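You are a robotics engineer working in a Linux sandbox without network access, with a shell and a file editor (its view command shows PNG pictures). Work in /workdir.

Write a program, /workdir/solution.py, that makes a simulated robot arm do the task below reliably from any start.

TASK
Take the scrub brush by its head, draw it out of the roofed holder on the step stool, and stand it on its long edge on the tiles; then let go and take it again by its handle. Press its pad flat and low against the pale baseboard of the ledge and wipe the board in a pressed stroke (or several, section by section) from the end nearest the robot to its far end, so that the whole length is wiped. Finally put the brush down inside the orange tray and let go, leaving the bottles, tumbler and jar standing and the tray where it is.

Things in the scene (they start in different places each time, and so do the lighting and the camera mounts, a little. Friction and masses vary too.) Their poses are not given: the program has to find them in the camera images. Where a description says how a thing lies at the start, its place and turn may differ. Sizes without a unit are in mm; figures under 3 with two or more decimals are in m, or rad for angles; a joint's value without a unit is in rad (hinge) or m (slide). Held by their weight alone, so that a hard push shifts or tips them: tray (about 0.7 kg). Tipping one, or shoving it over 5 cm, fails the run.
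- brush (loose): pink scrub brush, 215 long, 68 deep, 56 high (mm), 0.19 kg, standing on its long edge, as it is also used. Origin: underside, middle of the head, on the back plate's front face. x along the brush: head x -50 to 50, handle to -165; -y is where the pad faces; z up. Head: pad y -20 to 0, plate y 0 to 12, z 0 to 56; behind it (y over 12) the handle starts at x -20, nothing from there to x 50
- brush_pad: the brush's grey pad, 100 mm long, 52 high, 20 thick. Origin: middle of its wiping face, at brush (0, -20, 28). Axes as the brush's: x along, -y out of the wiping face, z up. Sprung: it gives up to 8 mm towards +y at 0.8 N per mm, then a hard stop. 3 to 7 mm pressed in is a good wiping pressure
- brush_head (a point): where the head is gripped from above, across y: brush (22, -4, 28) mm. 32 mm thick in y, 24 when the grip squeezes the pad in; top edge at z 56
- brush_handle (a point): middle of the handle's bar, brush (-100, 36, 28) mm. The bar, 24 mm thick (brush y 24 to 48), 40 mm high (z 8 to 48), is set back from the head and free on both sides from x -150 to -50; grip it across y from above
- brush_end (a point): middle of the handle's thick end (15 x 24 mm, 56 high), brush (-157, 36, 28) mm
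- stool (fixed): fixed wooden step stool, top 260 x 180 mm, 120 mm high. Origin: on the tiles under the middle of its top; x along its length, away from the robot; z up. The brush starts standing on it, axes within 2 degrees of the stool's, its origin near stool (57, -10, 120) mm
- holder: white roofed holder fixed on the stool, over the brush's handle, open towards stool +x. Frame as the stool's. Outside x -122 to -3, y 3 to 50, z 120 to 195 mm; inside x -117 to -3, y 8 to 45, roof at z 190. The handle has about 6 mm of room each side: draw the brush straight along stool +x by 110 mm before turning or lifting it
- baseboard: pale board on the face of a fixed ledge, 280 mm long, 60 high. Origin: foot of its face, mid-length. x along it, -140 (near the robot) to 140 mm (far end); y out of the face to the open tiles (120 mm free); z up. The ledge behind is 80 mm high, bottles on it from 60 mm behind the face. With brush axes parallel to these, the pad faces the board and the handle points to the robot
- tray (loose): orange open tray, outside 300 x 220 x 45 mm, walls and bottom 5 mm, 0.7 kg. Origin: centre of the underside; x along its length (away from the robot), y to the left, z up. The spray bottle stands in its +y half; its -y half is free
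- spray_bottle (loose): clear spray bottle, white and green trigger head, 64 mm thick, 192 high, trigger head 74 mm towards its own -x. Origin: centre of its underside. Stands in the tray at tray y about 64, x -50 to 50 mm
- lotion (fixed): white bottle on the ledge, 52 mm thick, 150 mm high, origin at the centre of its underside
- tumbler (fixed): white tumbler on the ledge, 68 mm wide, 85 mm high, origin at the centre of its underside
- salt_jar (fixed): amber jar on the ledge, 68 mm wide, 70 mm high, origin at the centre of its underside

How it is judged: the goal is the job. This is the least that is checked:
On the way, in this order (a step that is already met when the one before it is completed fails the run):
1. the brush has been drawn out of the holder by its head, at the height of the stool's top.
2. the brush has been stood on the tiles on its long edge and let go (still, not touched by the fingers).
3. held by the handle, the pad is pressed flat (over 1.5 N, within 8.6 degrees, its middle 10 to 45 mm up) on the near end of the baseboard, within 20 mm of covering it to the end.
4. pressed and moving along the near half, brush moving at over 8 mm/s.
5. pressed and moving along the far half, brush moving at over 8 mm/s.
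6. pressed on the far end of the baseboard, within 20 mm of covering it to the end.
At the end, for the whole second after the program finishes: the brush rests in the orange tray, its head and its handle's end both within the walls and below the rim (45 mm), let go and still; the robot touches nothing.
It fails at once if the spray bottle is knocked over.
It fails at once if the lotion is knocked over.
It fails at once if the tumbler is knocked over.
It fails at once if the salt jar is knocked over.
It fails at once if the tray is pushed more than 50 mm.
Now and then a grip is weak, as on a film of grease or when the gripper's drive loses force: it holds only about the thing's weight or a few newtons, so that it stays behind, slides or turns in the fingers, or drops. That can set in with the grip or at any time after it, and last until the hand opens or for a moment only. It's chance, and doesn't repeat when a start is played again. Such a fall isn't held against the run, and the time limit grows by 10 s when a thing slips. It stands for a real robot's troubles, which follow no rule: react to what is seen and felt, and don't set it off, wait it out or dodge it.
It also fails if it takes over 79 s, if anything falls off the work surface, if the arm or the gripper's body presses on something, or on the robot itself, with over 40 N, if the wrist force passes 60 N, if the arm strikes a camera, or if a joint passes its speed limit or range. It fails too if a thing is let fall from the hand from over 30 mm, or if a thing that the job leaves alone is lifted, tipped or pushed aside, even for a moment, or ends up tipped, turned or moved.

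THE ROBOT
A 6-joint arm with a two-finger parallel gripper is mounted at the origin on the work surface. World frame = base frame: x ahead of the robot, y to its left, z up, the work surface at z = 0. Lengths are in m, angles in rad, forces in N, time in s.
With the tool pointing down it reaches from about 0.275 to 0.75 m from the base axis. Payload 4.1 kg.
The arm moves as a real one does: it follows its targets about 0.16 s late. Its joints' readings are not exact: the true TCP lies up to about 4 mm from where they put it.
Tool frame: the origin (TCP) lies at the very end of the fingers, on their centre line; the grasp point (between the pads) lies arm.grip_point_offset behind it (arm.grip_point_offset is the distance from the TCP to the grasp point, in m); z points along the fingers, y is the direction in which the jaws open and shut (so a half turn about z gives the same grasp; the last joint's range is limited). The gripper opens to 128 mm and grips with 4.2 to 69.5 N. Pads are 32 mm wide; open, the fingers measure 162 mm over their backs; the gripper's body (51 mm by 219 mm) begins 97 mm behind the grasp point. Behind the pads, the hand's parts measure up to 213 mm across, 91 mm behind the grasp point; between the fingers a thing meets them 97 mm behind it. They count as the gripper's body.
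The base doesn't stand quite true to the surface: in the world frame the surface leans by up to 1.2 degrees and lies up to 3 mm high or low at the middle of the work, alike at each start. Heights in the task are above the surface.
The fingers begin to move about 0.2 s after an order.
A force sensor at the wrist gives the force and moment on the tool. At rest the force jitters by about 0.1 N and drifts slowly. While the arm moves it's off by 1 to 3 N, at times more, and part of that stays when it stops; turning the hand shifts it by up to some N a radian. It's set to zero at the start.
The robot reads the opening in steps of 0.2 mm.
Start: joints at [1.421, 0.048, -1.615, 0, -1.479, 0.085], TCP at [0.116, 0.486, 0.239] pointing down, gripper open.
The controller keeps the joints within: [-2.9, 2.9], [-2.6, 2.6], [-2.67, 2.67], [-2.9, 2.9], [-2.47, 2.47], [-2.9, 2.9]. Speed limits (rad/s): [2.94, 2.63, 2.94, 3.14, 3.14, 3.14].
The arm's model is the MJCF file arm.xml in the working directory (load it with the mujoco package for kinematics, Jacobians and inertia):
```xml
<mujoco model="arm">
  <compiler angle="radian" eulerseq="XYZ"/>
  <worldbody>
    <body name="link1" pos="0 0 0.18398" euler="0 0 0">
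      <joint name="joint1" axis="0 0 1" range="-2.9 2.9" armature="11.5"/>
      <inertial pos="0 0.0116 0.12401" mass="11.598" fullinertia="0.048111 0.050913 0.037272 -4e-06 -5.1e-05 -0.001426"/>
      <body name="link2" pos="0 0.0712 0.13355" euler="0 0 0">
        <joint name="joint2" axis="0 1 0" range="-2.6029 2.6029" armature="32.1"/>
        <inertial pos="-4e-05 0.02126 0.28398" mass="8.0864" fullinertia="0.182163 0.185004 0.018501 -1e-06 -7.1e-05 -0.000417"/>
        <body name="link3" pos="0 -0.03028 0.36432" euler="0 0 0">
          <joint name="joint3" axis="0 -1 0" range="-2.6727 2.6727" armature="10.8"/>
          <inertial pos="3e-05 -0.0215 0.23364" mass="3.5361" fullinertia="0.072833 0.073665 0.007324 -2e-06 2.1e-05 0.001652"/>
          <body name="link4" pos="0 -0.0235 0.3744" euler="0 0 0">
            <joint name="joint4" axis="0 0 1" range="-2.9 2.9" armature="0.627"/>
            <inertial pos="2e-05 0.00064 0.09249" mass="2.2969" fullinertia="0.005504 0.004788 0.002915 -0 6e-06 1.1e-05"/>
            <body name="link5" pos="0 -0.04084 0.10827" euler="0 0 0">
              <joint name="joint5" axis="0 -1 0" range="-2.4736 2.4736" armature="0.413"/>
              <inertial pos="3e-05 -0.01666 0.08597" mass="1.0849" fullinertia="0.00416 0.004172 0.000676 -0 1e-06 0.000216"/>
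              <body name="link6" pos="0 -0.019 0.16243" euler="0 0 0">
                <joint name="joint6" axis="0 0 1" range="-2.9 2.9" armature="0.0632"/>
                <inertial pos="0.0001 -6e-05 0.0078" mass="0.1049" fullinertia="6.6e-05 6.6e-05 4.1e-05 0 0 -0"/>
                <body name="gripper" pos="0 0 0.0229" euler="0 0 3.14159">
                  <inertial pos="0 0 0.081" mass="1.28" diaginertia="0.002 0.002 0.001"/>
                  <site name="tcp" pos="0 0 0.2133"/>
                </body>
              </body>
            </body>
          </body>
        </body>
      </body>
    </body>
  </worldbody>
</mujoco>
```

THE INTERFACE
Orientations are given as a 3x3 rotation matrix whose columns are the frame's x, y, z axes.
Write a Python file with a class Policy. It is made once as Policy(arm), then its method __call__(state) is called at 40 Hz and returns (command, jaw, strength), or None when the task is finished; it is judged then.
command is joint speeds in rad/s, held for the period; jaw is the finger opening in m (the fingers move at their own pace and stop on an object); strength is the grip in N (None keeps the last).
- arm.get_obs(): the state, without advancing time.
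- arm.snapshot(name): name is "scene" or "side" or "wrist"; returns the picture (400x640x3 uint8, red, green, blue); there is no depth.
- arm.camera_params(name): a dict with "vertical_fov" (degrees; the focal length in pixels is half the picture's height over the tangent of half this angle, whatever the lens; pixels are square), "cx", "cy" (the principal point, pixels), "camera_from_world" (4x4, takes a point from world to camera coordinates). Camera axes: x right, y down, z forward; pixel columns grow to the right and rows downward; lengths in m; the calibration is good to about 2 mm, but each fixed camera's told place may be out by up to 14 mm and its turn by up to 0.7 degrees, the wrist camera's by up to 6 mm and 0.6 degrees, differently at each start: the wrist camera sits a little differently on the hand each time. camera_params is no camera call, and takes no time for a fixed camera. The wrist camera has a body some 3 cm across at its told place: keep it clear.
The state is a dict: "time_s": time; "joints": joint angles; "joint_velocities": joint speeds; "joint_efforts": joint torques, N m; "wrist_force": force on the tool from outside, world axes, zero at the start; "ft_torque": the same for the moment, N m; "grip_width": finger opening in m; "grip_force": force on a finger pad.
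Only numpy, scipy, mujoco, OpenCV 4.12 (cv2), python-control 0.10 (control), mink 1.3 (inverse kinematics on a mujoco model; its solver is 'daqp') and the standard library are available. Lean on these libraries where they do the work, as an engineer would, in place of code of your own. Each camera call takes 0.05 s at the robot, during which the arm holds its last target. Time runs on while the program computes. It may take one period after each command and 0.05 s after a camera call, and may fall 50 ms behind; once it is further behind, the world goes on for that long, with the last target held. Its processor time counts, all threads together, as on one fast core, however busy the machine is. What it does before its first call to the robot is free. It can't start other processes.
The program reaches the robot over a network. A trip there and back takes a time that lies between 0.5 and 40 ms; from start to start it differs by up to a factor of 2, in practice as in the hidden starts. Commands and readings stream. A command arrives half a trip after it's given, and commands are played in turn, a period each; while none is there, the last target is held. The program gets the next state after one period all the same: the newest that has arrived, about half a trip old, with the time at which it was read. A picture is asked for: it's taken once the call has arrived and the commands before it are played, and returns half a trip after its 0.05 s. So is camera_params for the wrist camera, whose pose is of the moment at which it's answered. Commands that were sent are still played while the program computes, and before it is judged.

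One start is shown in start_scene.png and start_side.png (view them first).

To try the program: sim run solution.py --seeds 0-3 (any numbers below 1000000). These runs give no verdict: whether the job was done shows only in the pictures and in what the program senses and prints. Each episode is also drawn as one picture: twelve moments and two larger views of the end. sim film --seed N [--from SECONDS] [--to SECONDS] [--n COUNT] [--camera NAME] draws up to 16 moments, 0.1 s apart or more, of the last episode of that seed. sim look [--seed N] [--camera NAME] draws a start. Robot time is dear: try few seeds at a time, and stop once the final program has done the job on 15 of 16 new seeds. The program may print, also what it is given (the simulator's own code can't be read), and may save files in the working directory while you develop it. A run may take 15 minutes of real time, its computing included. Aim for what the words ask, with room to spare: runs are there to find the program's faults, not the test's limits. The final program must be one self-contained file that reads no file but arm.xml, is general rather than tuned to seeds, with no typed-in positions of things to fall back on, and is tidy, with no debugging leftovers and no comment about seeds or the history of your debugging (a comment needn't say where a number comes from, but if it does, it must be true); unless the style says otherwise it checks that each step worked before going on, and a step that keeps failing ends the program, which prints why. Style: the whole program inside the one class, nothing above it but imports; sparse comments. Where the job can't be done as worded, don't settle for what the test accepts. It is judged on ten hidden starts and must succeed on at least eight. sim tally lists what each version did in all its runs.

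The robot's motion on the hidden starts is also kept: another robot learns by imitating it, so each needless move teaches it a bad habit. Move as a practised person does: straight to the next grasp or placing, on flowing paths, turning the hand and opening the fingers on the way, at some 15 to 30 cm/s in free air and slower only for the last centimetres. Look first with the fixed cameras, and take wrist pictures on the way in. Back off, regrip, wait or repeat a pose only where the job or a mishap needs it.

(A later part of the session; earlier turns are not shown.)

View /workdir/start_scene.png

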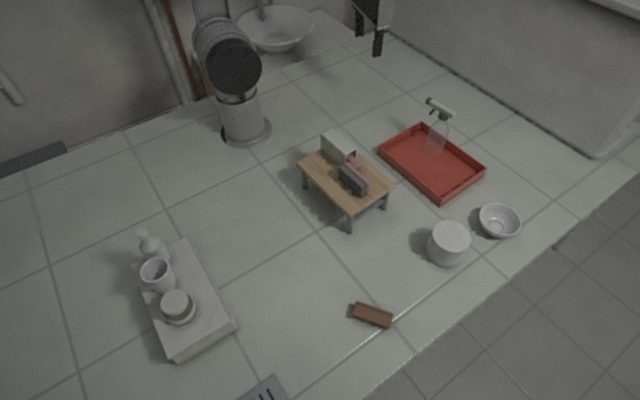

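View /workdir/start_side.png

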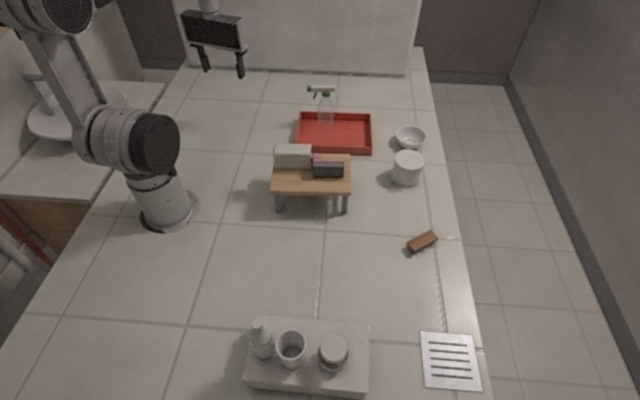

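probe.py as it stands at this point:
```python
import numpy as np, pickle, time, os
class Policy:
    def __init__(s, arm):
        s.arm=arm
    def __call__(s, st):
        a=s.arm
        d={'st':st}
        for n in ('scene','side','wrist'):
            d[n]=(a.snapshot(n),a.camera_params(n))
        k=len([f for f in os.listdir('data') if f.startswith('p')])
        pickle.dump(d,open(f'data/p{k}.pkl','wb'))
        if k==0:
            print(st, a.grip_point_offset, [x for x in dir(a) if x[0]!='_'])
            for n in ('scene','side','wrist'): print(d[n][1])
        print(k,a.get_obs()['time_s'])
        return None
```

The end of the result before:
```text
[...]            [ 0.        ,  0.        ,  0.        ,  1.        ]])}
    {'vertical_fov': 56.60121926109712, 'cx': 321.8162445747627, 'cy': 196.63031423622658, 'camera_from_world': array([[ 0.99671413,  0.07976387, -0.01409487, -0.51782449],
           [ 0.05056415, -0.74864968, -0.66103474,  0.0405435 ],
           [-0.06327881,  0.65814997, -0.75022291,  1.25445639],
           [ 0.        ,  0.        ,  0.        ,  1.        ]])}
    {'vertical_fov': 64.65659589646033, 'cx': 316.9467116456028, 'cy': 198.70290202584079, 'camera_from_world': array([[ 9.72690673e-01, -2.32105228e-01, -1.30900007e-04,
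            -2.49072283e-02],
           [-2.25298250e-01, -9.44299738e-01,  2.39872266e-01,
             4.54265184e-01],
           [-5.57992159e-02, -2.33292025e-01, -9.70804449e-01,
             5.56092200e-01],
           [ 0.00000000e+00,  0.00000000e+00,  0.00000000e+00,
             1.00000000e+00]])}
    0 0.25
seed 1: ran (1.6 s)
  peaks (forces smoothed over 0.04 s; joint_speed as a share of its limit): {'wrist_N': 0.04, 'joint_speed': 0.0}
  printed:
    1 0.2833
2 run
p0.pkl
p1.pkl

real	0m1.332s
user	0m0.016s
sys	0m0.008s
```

```bash
cd /workdir; sim run probe.py --seeds 2-15 | grep -c ran; cat > common.py <<'E'
import numpy as np, pickle, cv2, mujoco
np.set_printoptions(precision=4,suppress=True,linewidth=160)
m=mujoco.MjModel.from_xml_path('arm.xml'); d=mujoco.MjData(m)
def fk(q):
    d.qpos[:]=q; mujoco.mj_kinematics(m,d); T=np.eye(4); T[:3,:3]=d.site_xmat[0].reshape(3,3); T[:3,3]=d.site_xpos[0]; return T
def load(k): return pickle.load(open(f'data/p{k}.pkl','rb'))
def K(p):
    f=200/np.tan(np.radians(p['vertical_fov'])/2); return np.array([[f,0,p['cx']],[0,f,p['cy']],[0,0,1]])
def ortho(im,p,z,x0=0.1,x1=1.0,y0=-0.7,y1=0.6,res=0.002):
    xs=np.arange(x0,x1,res); ys=np.arange(y1,y0,-res)
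    X,Y=np.meshgrid(xs,ys); P=np.stack([X,Y,0*X+z,0*X+1],-1)@(K(p)@p['camera_from_world'][:3]).T
    return cv2.remap(im,(P[...,0]/P[...,2]).astype('f'),(P[...,1]/P[...,2]).astype('f'),cv2.INTER_CUBIC)
E
python -c "
from common import *
for k in range(4):
    D=load(k); T=fk(D['st']['joints']); 
    if k==0: print(T)
    print(np.linalg.inv(D['wrist'][1]['camera_from_world']@T)[:3], D['wrist'][1]['vertical_fov'])
    for n in ('scene','side'): print(np.linalg.inv(D[n][1]['camera_from_world'])[:3,3])
R=[]
for k in range(4):
    D=load(k); R.append(np.vstack([ortho(*D[n],0.08) for n in ('scene','side')]))
cv2.imwrite('m1.png',np.hstack(R)[...,::-1])
"
```

View /workdir/m1.png

```text
14
[[ 0.2326  0.9726 -0.0003  0.1162]
 [ 0.9726 -0.2326 -0.0015  0.4857]
 [-0.0015  0.     -1.      0.2378]
 [ 0.      0.      0.      1.    ]]
[[ 0.0005 -0.9712 -0.2384  0.0747]
 [ 1.      0.0006 -0.      0.0246]
 [ 0.0002 -0.2384  0.9712 -0.1932]] 64.65659589646033
[ 1.0459 -0.3757  1.0135]
[ 0.5935 -0.754   0.9606]
[[ 0.0006 -0.9712 -0.2384  0.0747]
 [ 1.      0.0006 -0.      0.0246]
 [ 0.0002 -0.2384  0.9712 -0.1932]] 64.65659589646033
[ 1.0515 -0.3955  0.9677]
[ 0.5934 -0.7402  0.9758]
[[ 0.0006 -0.9712 -0.2384  0.0747]
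 [ 1.      0.0006 -0.      0.0246]
 [ 0.0002 -0.2384  0.9712 -0.1932]] 64.65659589646033
[ 1.0623 -0.3635  0.9909]
[ 0.5922 -0.731   0.9989]
[[ 0.0005 -0.9712 -0.2384  0.0747]
 [ 1.      0.0006 -0.      0.0246]
 [ 0.0002 -0.2384  0.9712 -0.1932]] 64.65659589646033
[ 1.0642 -0.3771  0.993 ]
[ 0.5729 -0.7224  0.9649]
```

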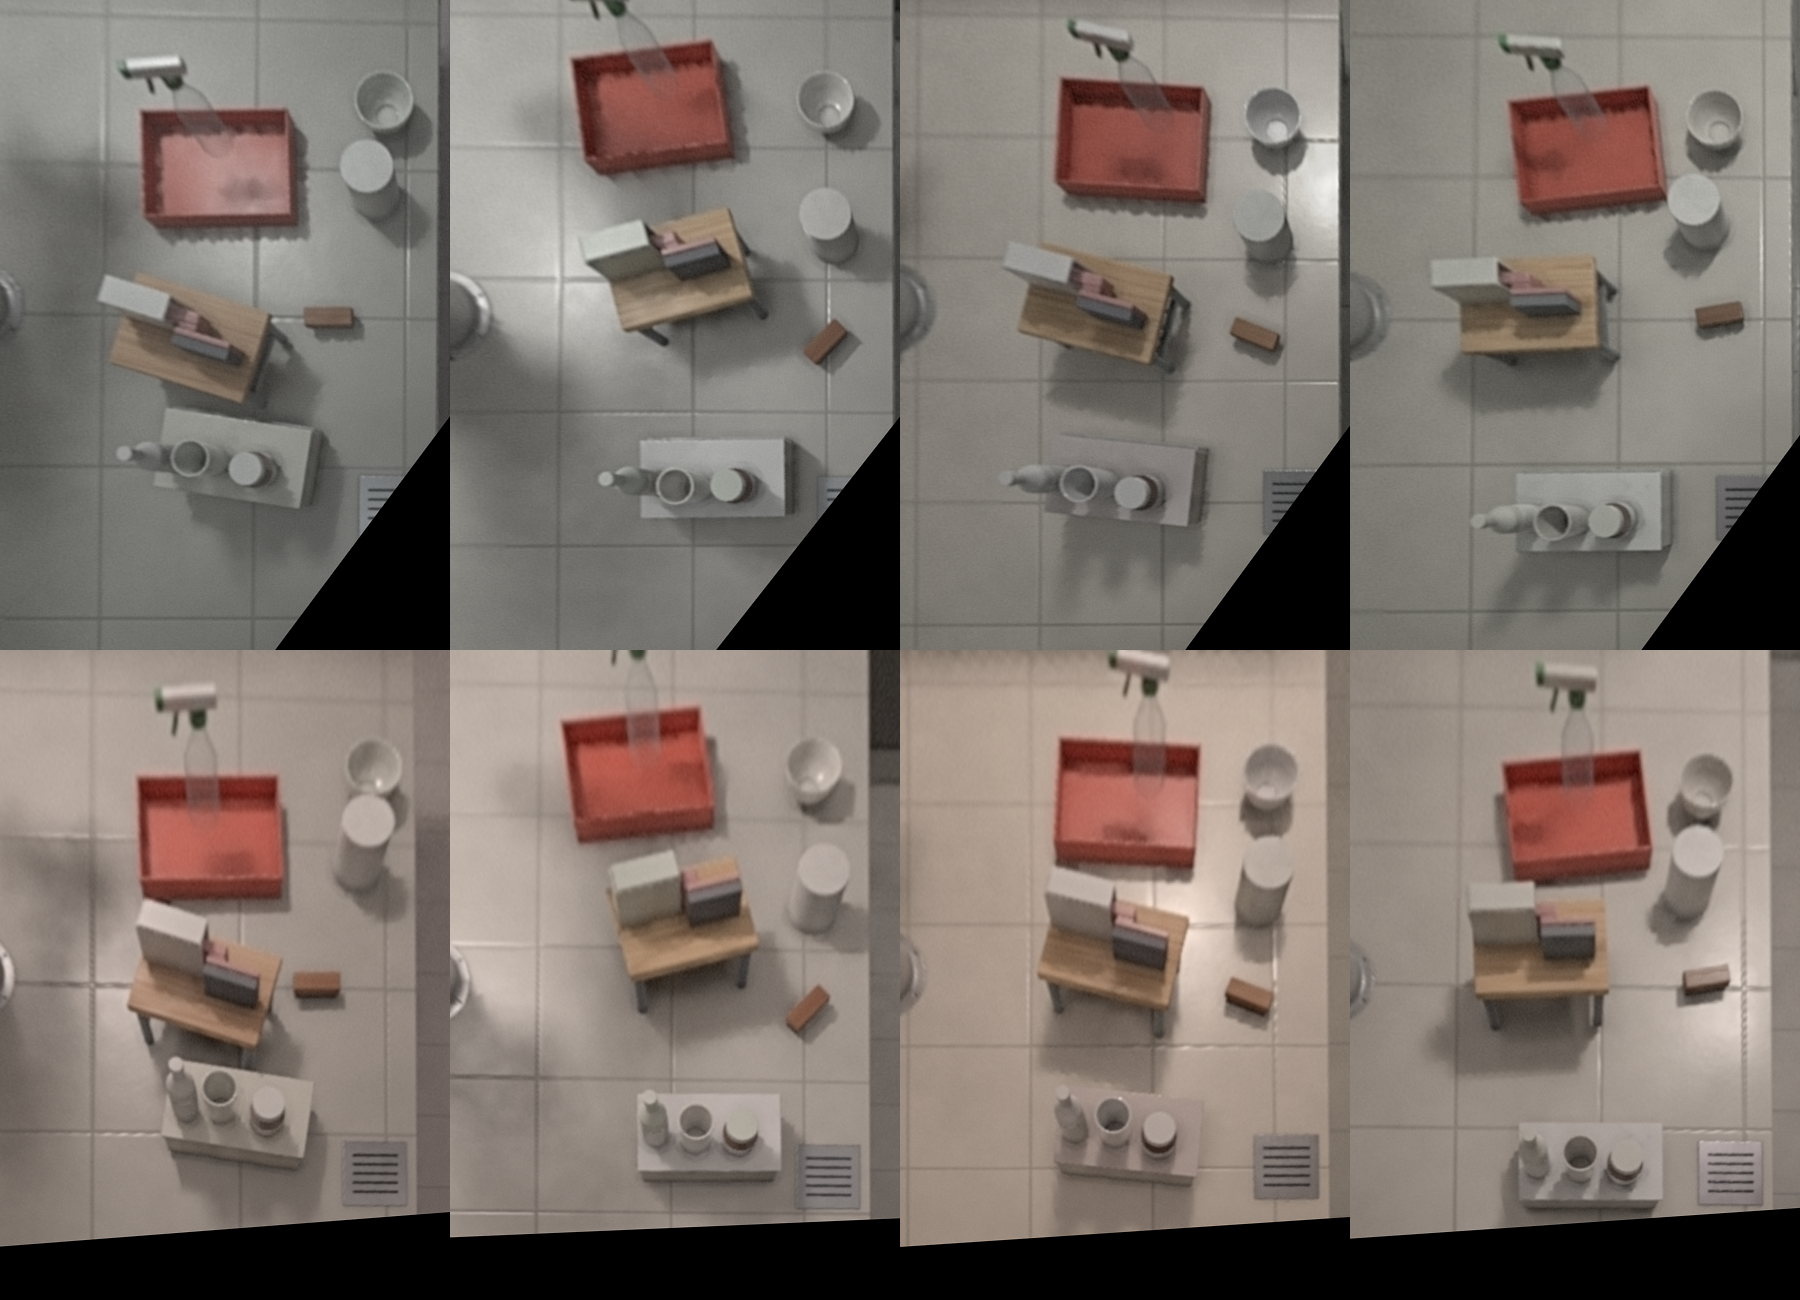

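```bash
cd /workdir; python -c "
from common import *
R=[]
for k in range(16):
    D=load(k); R.append(ortho(*D['scene'],0.10,0.2,0.95,-0.6,0.55,0.0025))
cv2.imwrite('m1.png',np.vstack([np.hstack(R[:6]),np.hstack(R[6:12]),np.hstack(R[12:]+R[:2])])[...,::-1])
D=load(0)
cv2.imwrite('m2.png',np.hstack([cv2.resize(D['scene'][0][140:350,170:380],None,fx=4,fy=4,interpolation=cv2.INTER_CUBIC),cv2.resize(D['side'][0][150:360,220:430],None,fx=4,fy=4,interpolation=cv2.INTER_CUBIC)])[...,::-1])
"
```

View /workdir/m1.png

View /workdir/m2.png

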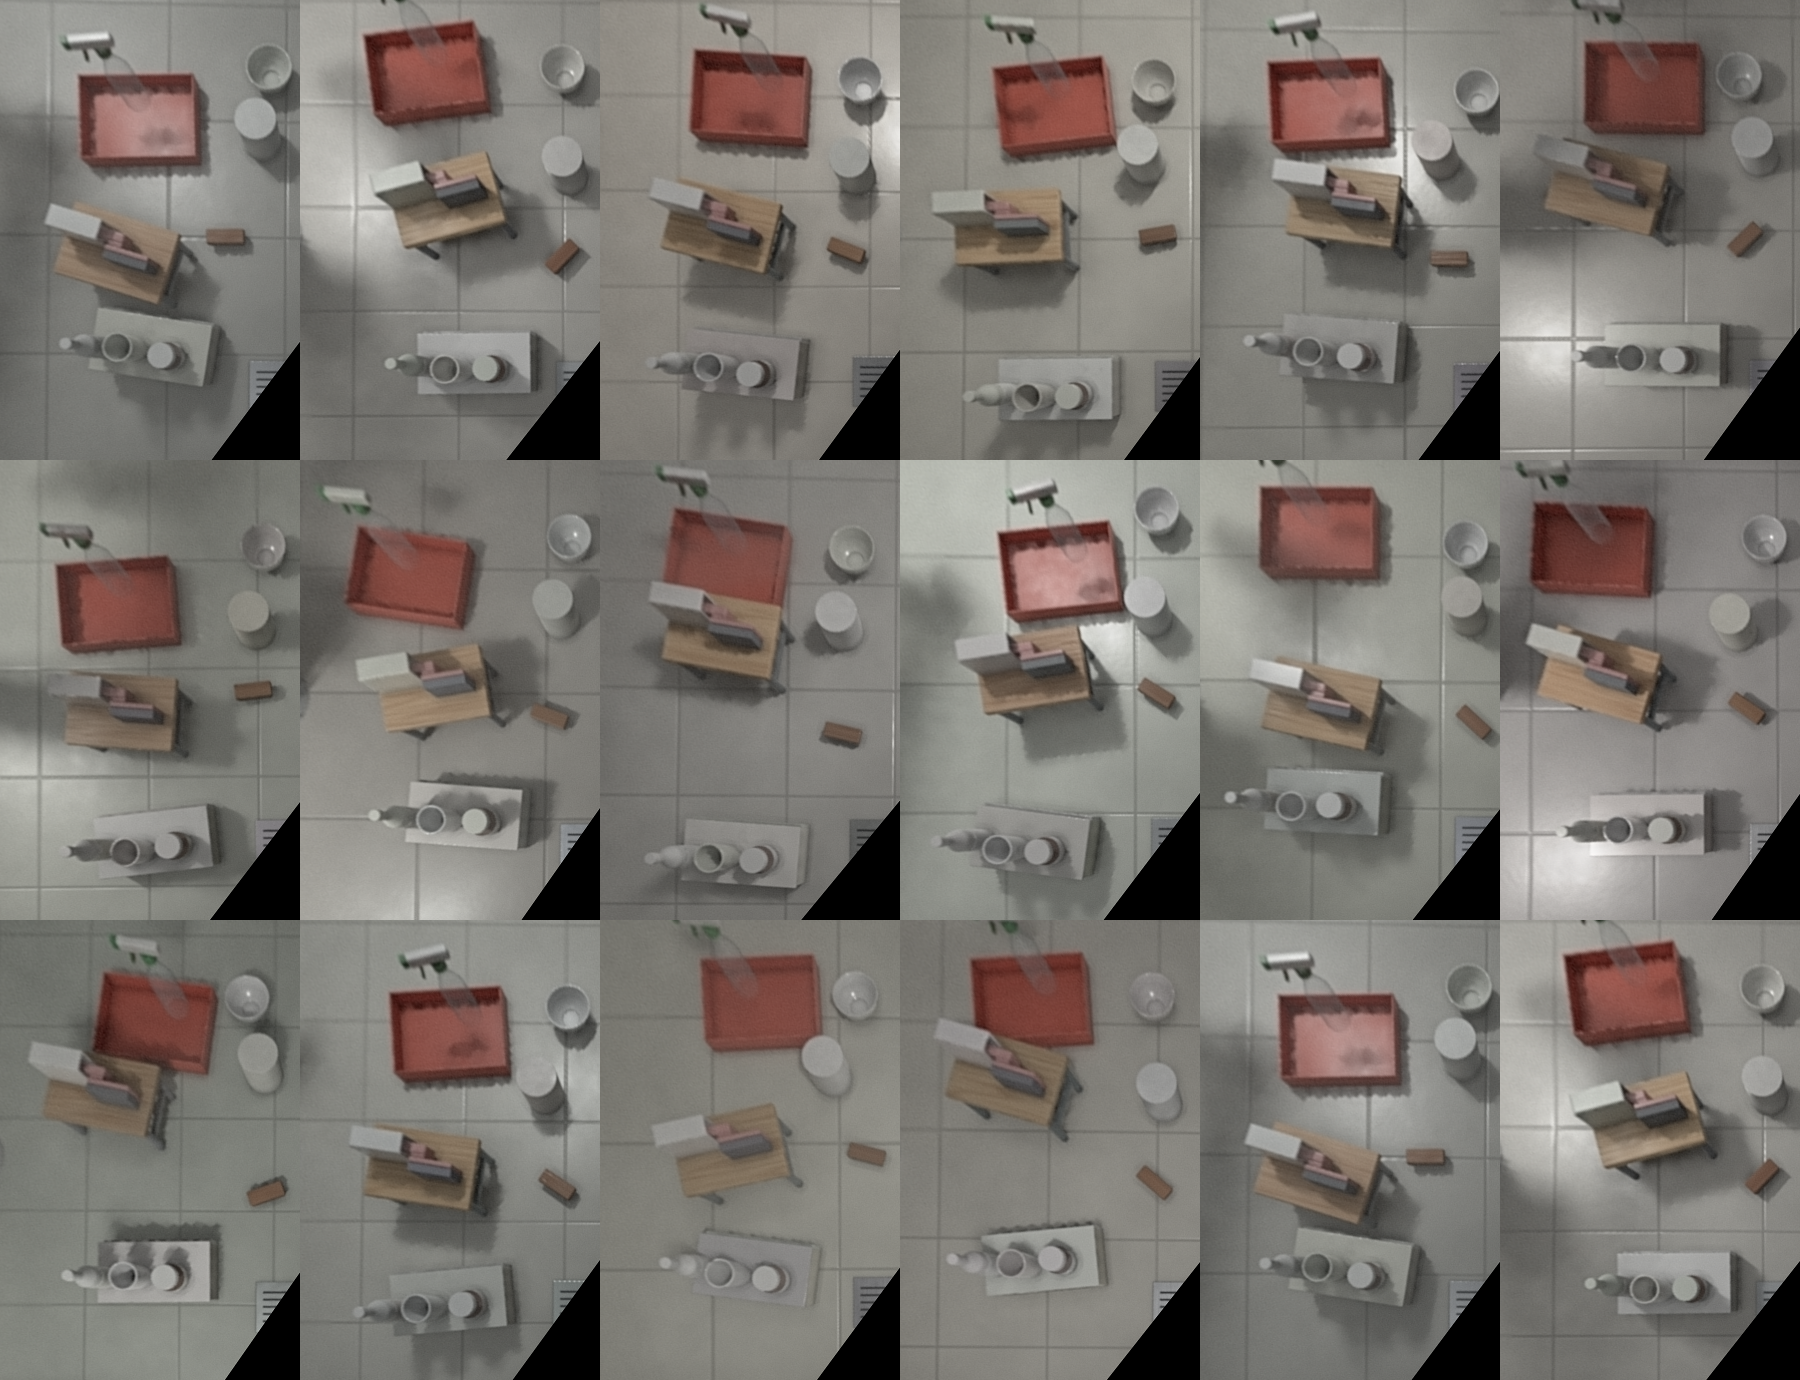

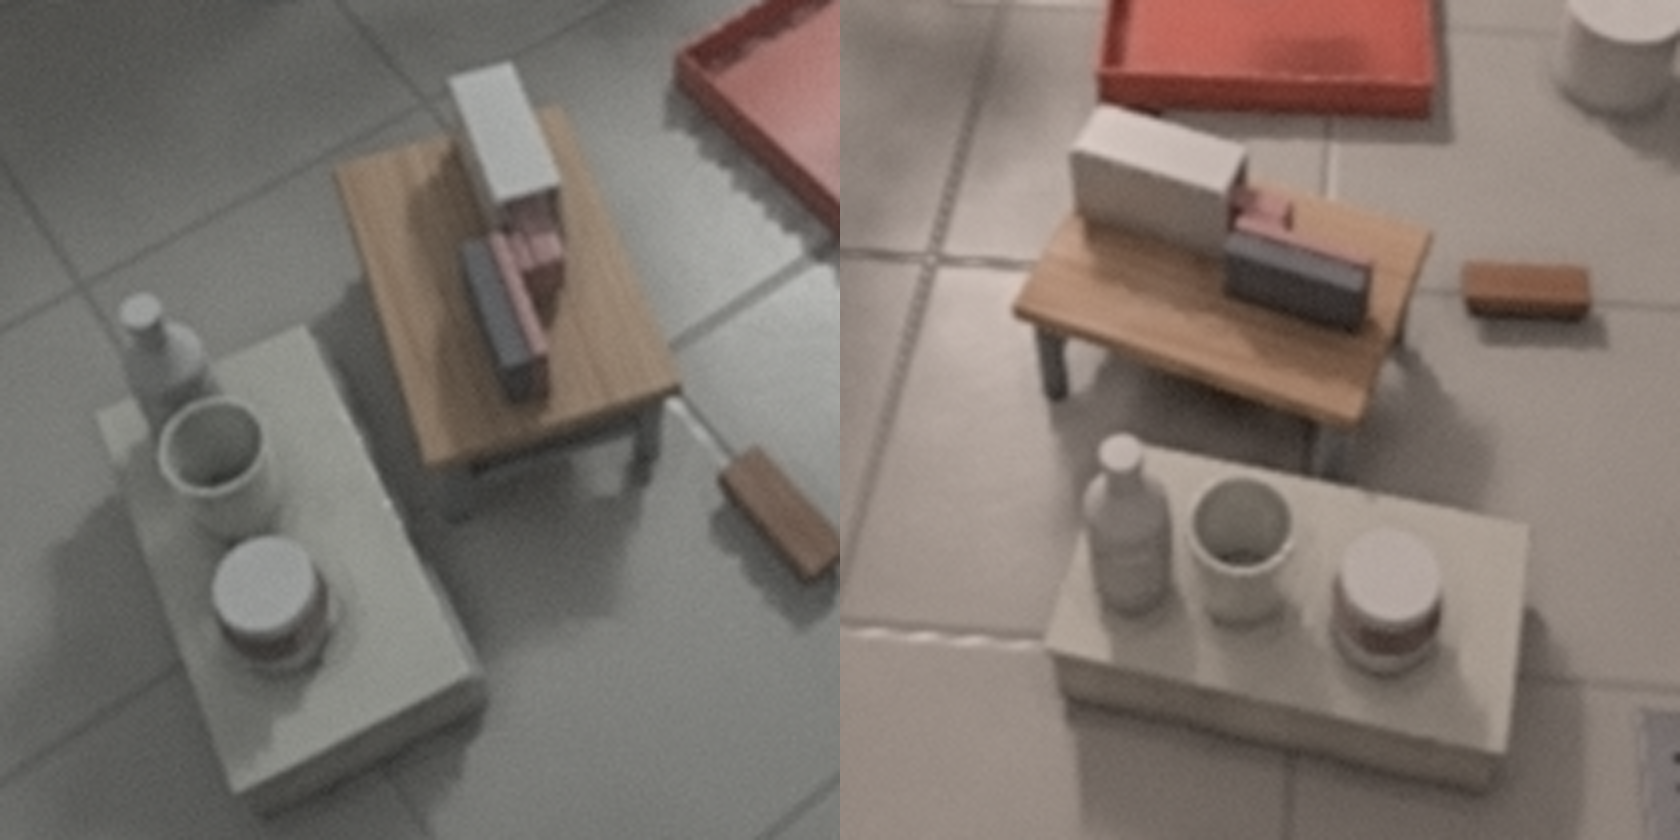

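```bash
cd /workdir; cat > probe2.py <<'E'
import numpy as np, pickle, mujoco
from scipy.spatial.transform import Rotation as Ro
class Policy:
    def __init__(s, arm):
        s.arm=arm; s.m=mujoco.MjModel.from_xml_path('arm.xml'); s.d=mujoco.MjData(s.m); s.g=s.run(); s.log=[]; s.pics=[]; s.jaw=0.128
    def fk(s,q):
        s.d.qpos[:]=q; mujoco.mj_kinematics(s.m,s.d); mujoco.mj_comPos(s.m,s.d); return s.d.site_xpos[0].copy(), s.d.site_xmat[0].reshape(3,3).copy()
    def ik(s,p,R):
        q=s.q.copy()
        for _ in range(4):
            a,B=s.fk(q); J=np.zeros((6,6)); mujoco.mj_jacSite(s.m,s.d,J[:3],J[3:],0)
            q+=np.linalg.solve(J,np.r_[p-a,Ro.from_matrix(R@B.T).as_rotvec()])
        return q
    def snap(s,n='wrist'):
        t0=s.st['time_s']; im=s.arm.snapshot(n); t1=s.arm.get_obs()['time_s']; s.pics.append((n,im,s.arm.camera_params(n),t0,t1,s.arm.get_obs(),len(s.log)))
    def go(s,p,yaw,T,roll=0,pitch=0,snaps=(),hold=16):
        R=Ro.from_euler('xyz',[np.pi+roll,pitch,yaw]).as_matrix(); a,B=s.fk(s.q); w=Ro.from_matrix(R@B.T).as_rotvec(); n=int(T*40)
        for i in range(1,n+1):
            u=i/n; u=u**3*(10-15*u+6*u*u)
            q=s.ik(a+(np.array(p)-a)*u,Ro.from_rotvec(w*u).as_matrix()@B); v=(q-s.q)*40; s.q=q
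            yield v
            if i in snaps: s.snap()
        for i in range(hold): yield np.zeros(6)
        s.snap()
    def run(s):
        s.q=s.st['joints'].copy()
        for n in ('scene','side','wrist'): s.snap(n)
        yield from s.go([0.42,0.15,0.33],0.2,2.2)
        yield from s.go([0.5,0.05,0.25],0.2,1.2,snaps=(20,))
        s.jaw=0.07
        yield from s.go([0.65,0.06,0.23],0.2,1.2,snaps=(24,))
        yield from s.go([0.52,-0.2,0.26],0,1.6,snaps=(32,))
        s.jaw=0.024
        yield from s.go([0.52,-0.2,0.2],0,1.2,roll=-0.5)
        yield from s.go([0.42,-0.2,0.10],0,1.2)
        yield from s.go([0.40,-0.18,0.2],0,1.2,roll=0.5)
        yield from s.go([0.36,0.0,0.33],0,1.2)
        yield from s.go([0.40,0.33,0.28],0,1.6)
        pickle.dump((s.log,s.pics),open('data/explore.pkl','wb'))
    def __call__(s, st):
        s.st=st
        v=next(s.g,None)
        if v is None: return None
        s.log.append((st,s.q.copy()))
        return v,s.jaw,30
E
sim run probe2.py --seeds 1; python -c "
from common import *
log,pics=pickle.load(open('data/explore.pkl','rb'))
for p in pics: print(p[0],p[3],p[4],p[5]['time_s'],log[p[6]][0]['time_s'] if p[6]<len(log) else 0,p[5]['grip_width'])
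W=[p[1] for p in pics if p[0]=='wrist'][1:]
cv2.imwrite('m1.png',np.vstack([np.hstack(W[3*k:3*k+3]) for k in range(4)])[...,::-1])
"; python -c "import matplotlib; print(matplotlib.__version__)"
```

View /workdir/m1.png

```text
seed 1: ran (19.29 s)
  peaks (forces smoothed over 0.04 s; joint_speed as a share of its limit): {'wrist_N': 2.64, 'joint_speed': 0.45}
seed 1 drawn, picture: /workdir/pics/film_17_1.png
1 run
scene 0.0 0.0667 0.0667 0.0 0.128384
side 0.0 0.1583 0.1583 0.0 0.128384
wrist 0.0 0.2417 0.2833 0.0 0.128384
wrist 2.8833 2.9667 3.0083 2.8833 0.127912
wrist 3.5083 3.5917 3.6333 3.5083 0.127912
wrist 4.7333 4.8167 4.8583 4.7333 0.127912
wrist 5.4583 5.5417 5.575 5.4583 0.070092
wrist 6.575 6.6667 6.7 6.575 0.070092
wrist 7.5 7.5917 7.625 7.5 0.070092
wrist 8.825 8.9167 8.95 8.825 0.070092
wrist 10.55 10.6417 10.675 10.55 0.024072
wrist 12.275 12.3583 12.4 12.275 0.024072
wrist 14.0 14.0833 14.125 14.0 0.024072
wrist 15.725 15.8083 15.85 15.725 0.024072
wrist 17.85 17.9333 17.975 0 0.024072
3.11.2
```

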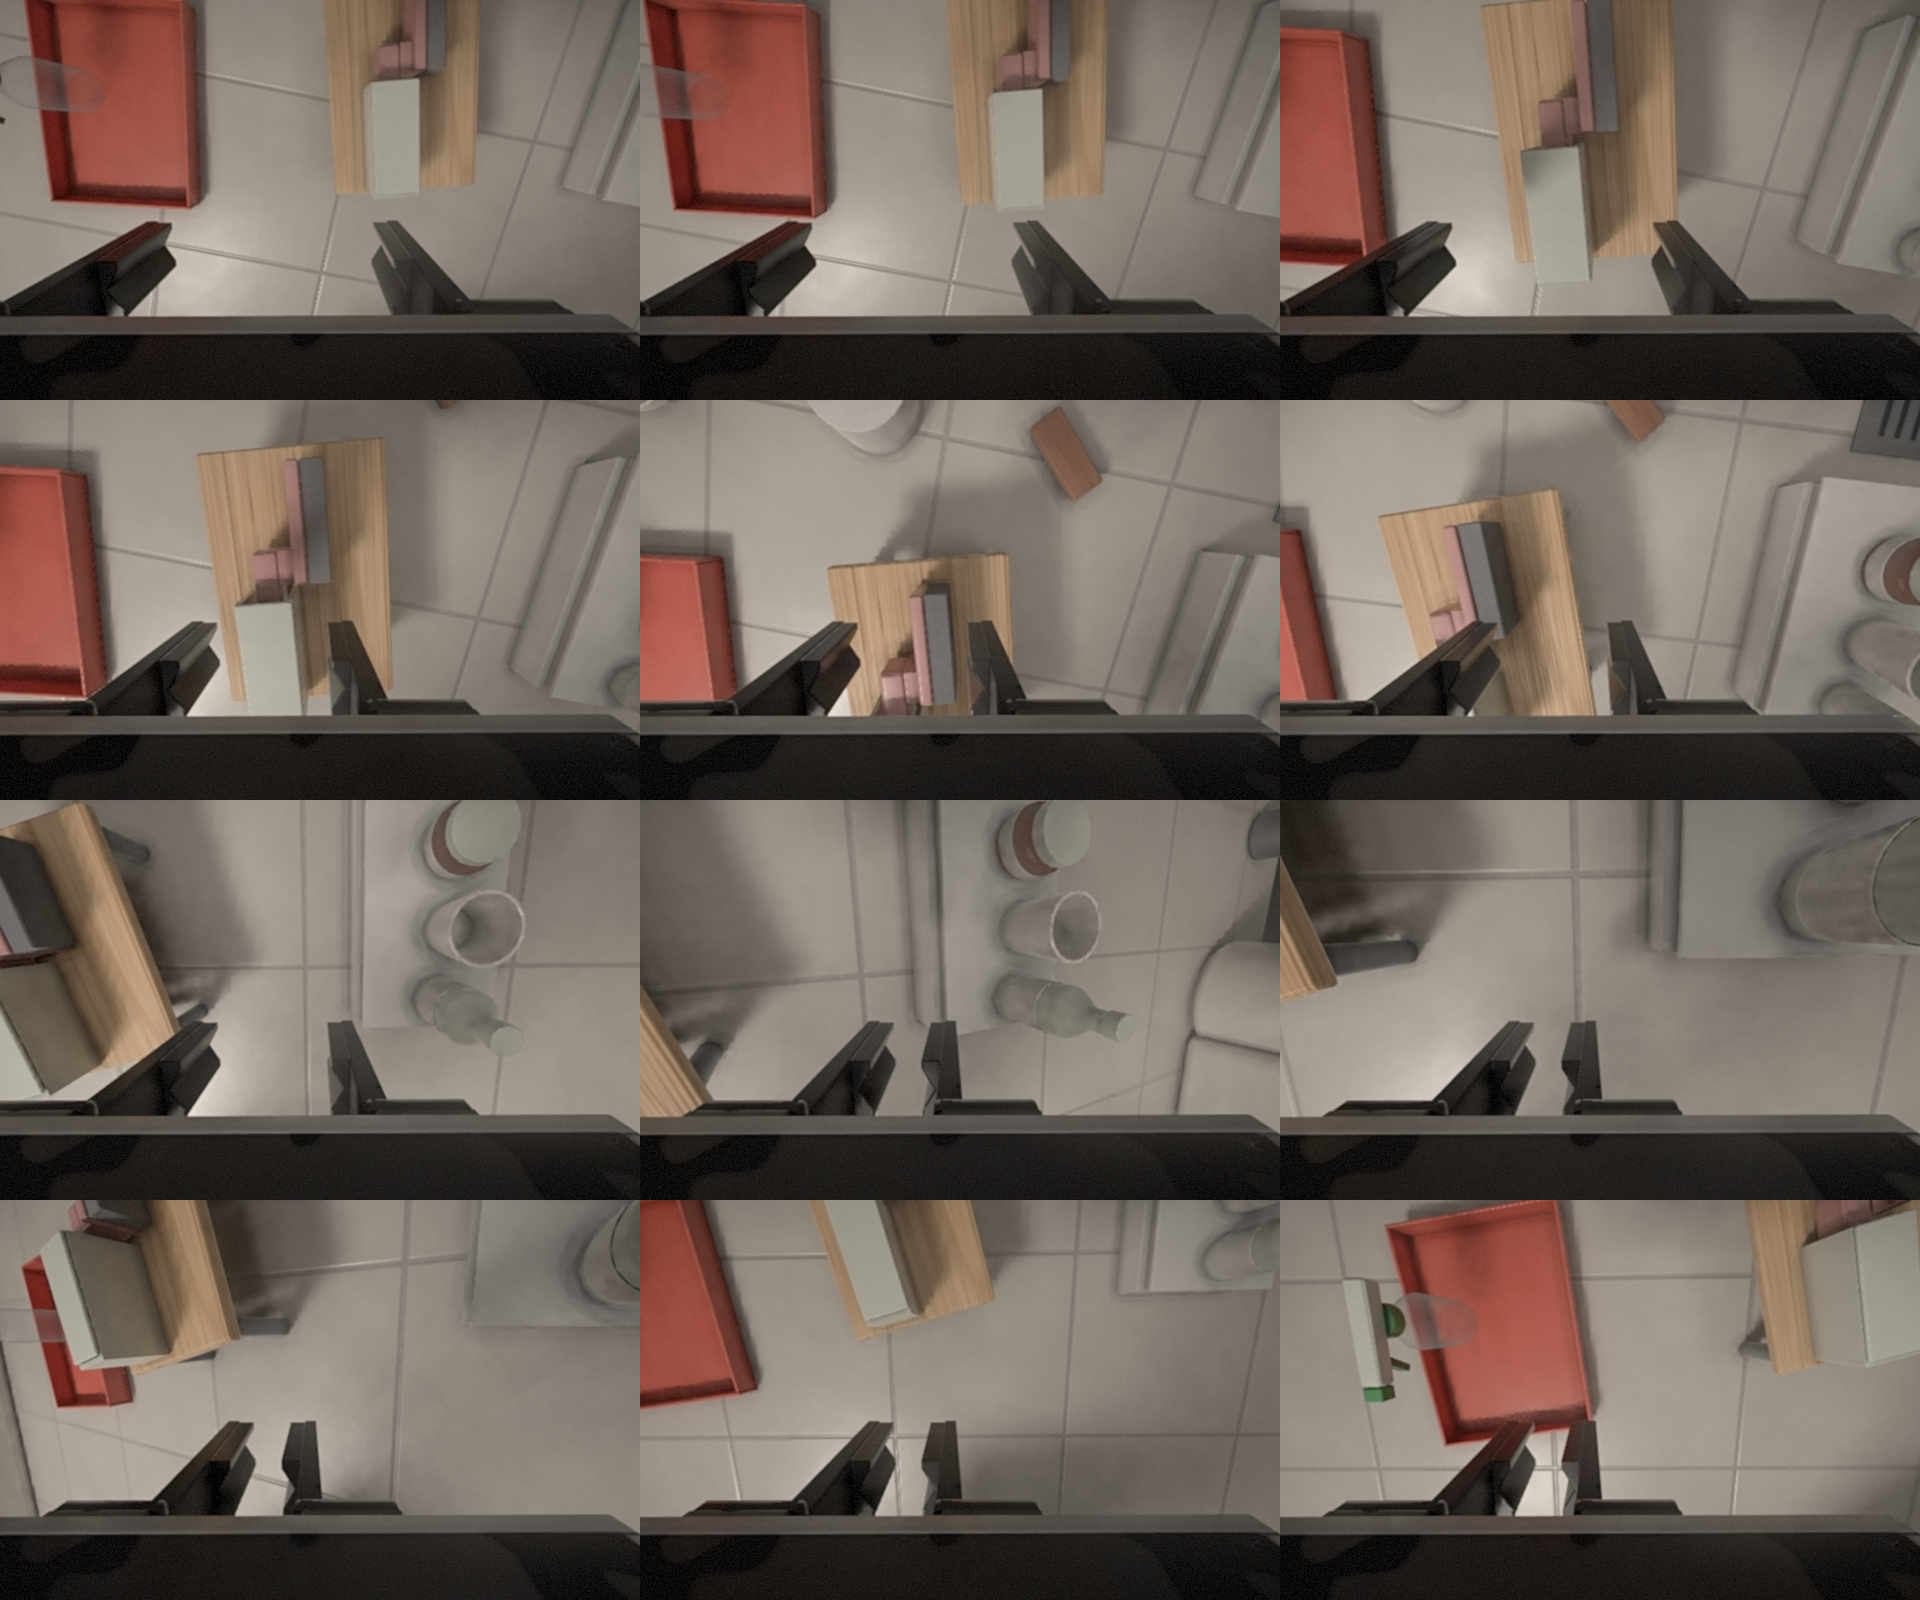

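```bash
cd /workdir; python -c "
from common import *
import matplotlib; matplotlib.use('Agg'); import matplotlib.pyplot as P
log,pics=pickle.load(open('data/explore.pkl','rb'))
t=np.array([l[0]['time_s'] for l in log]); q=np.array([l[0]['joints'] for l in log]); qc=np.array([l[1] for l in log])
p=np.array([fk(x)[:3,3] for x in q]); pc=np.array([fk(x)[:3,3] for x in qc])
f,a=P.subplots(6,1,figsize=(18,16))
a[0].plot(t,np.gradient(p,t,axis=0)); a[0].plot(t[1:],np.diff(pc,axis=0)*40,':')
a[1].plot(t,(p-pc)*1000); a[1].set_ylim(-3,3)
a[2].plot(t,[l[0]['wrist_force'] for l in log]); a[3].plot(t,[l[0]['ft_torque'] for l in log]); a[4].plot(t,[l[0]['grip_width'] for l in log]); a[5].plot(t[1:],np.diff(t))
for x in a: x.grid()
P.tight_layout();P.savefig('m1.png',dpi=90)
W=[p[1] for p in pics if p[0]=='wrist'][1:]
cv2.imwrite('m2.png',np.vstack([np.hstack([cv2.resize(W[3][30:330,130:430],None,fx=3,fy=3,interpolation=cv2.INTER_CUBIC),cv2.resize(W[5][50:350,340:640],None,fx=3,fy=3,interpolation=cv2.INTER_CUBIC)]),np.hstack([cv2.resize(W[8][30:330,150:450],None,fx=3,fy=3,interpolation=cv2.INTER_CUBIC),cv2.resize(W[7][0:300,200:500],None,fx=3,fy=3,interpolation=cv2.INTER_CUBIC)])])[...,::-1])
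"
```

View /workdir/m1.png

View /workdir/m2.png

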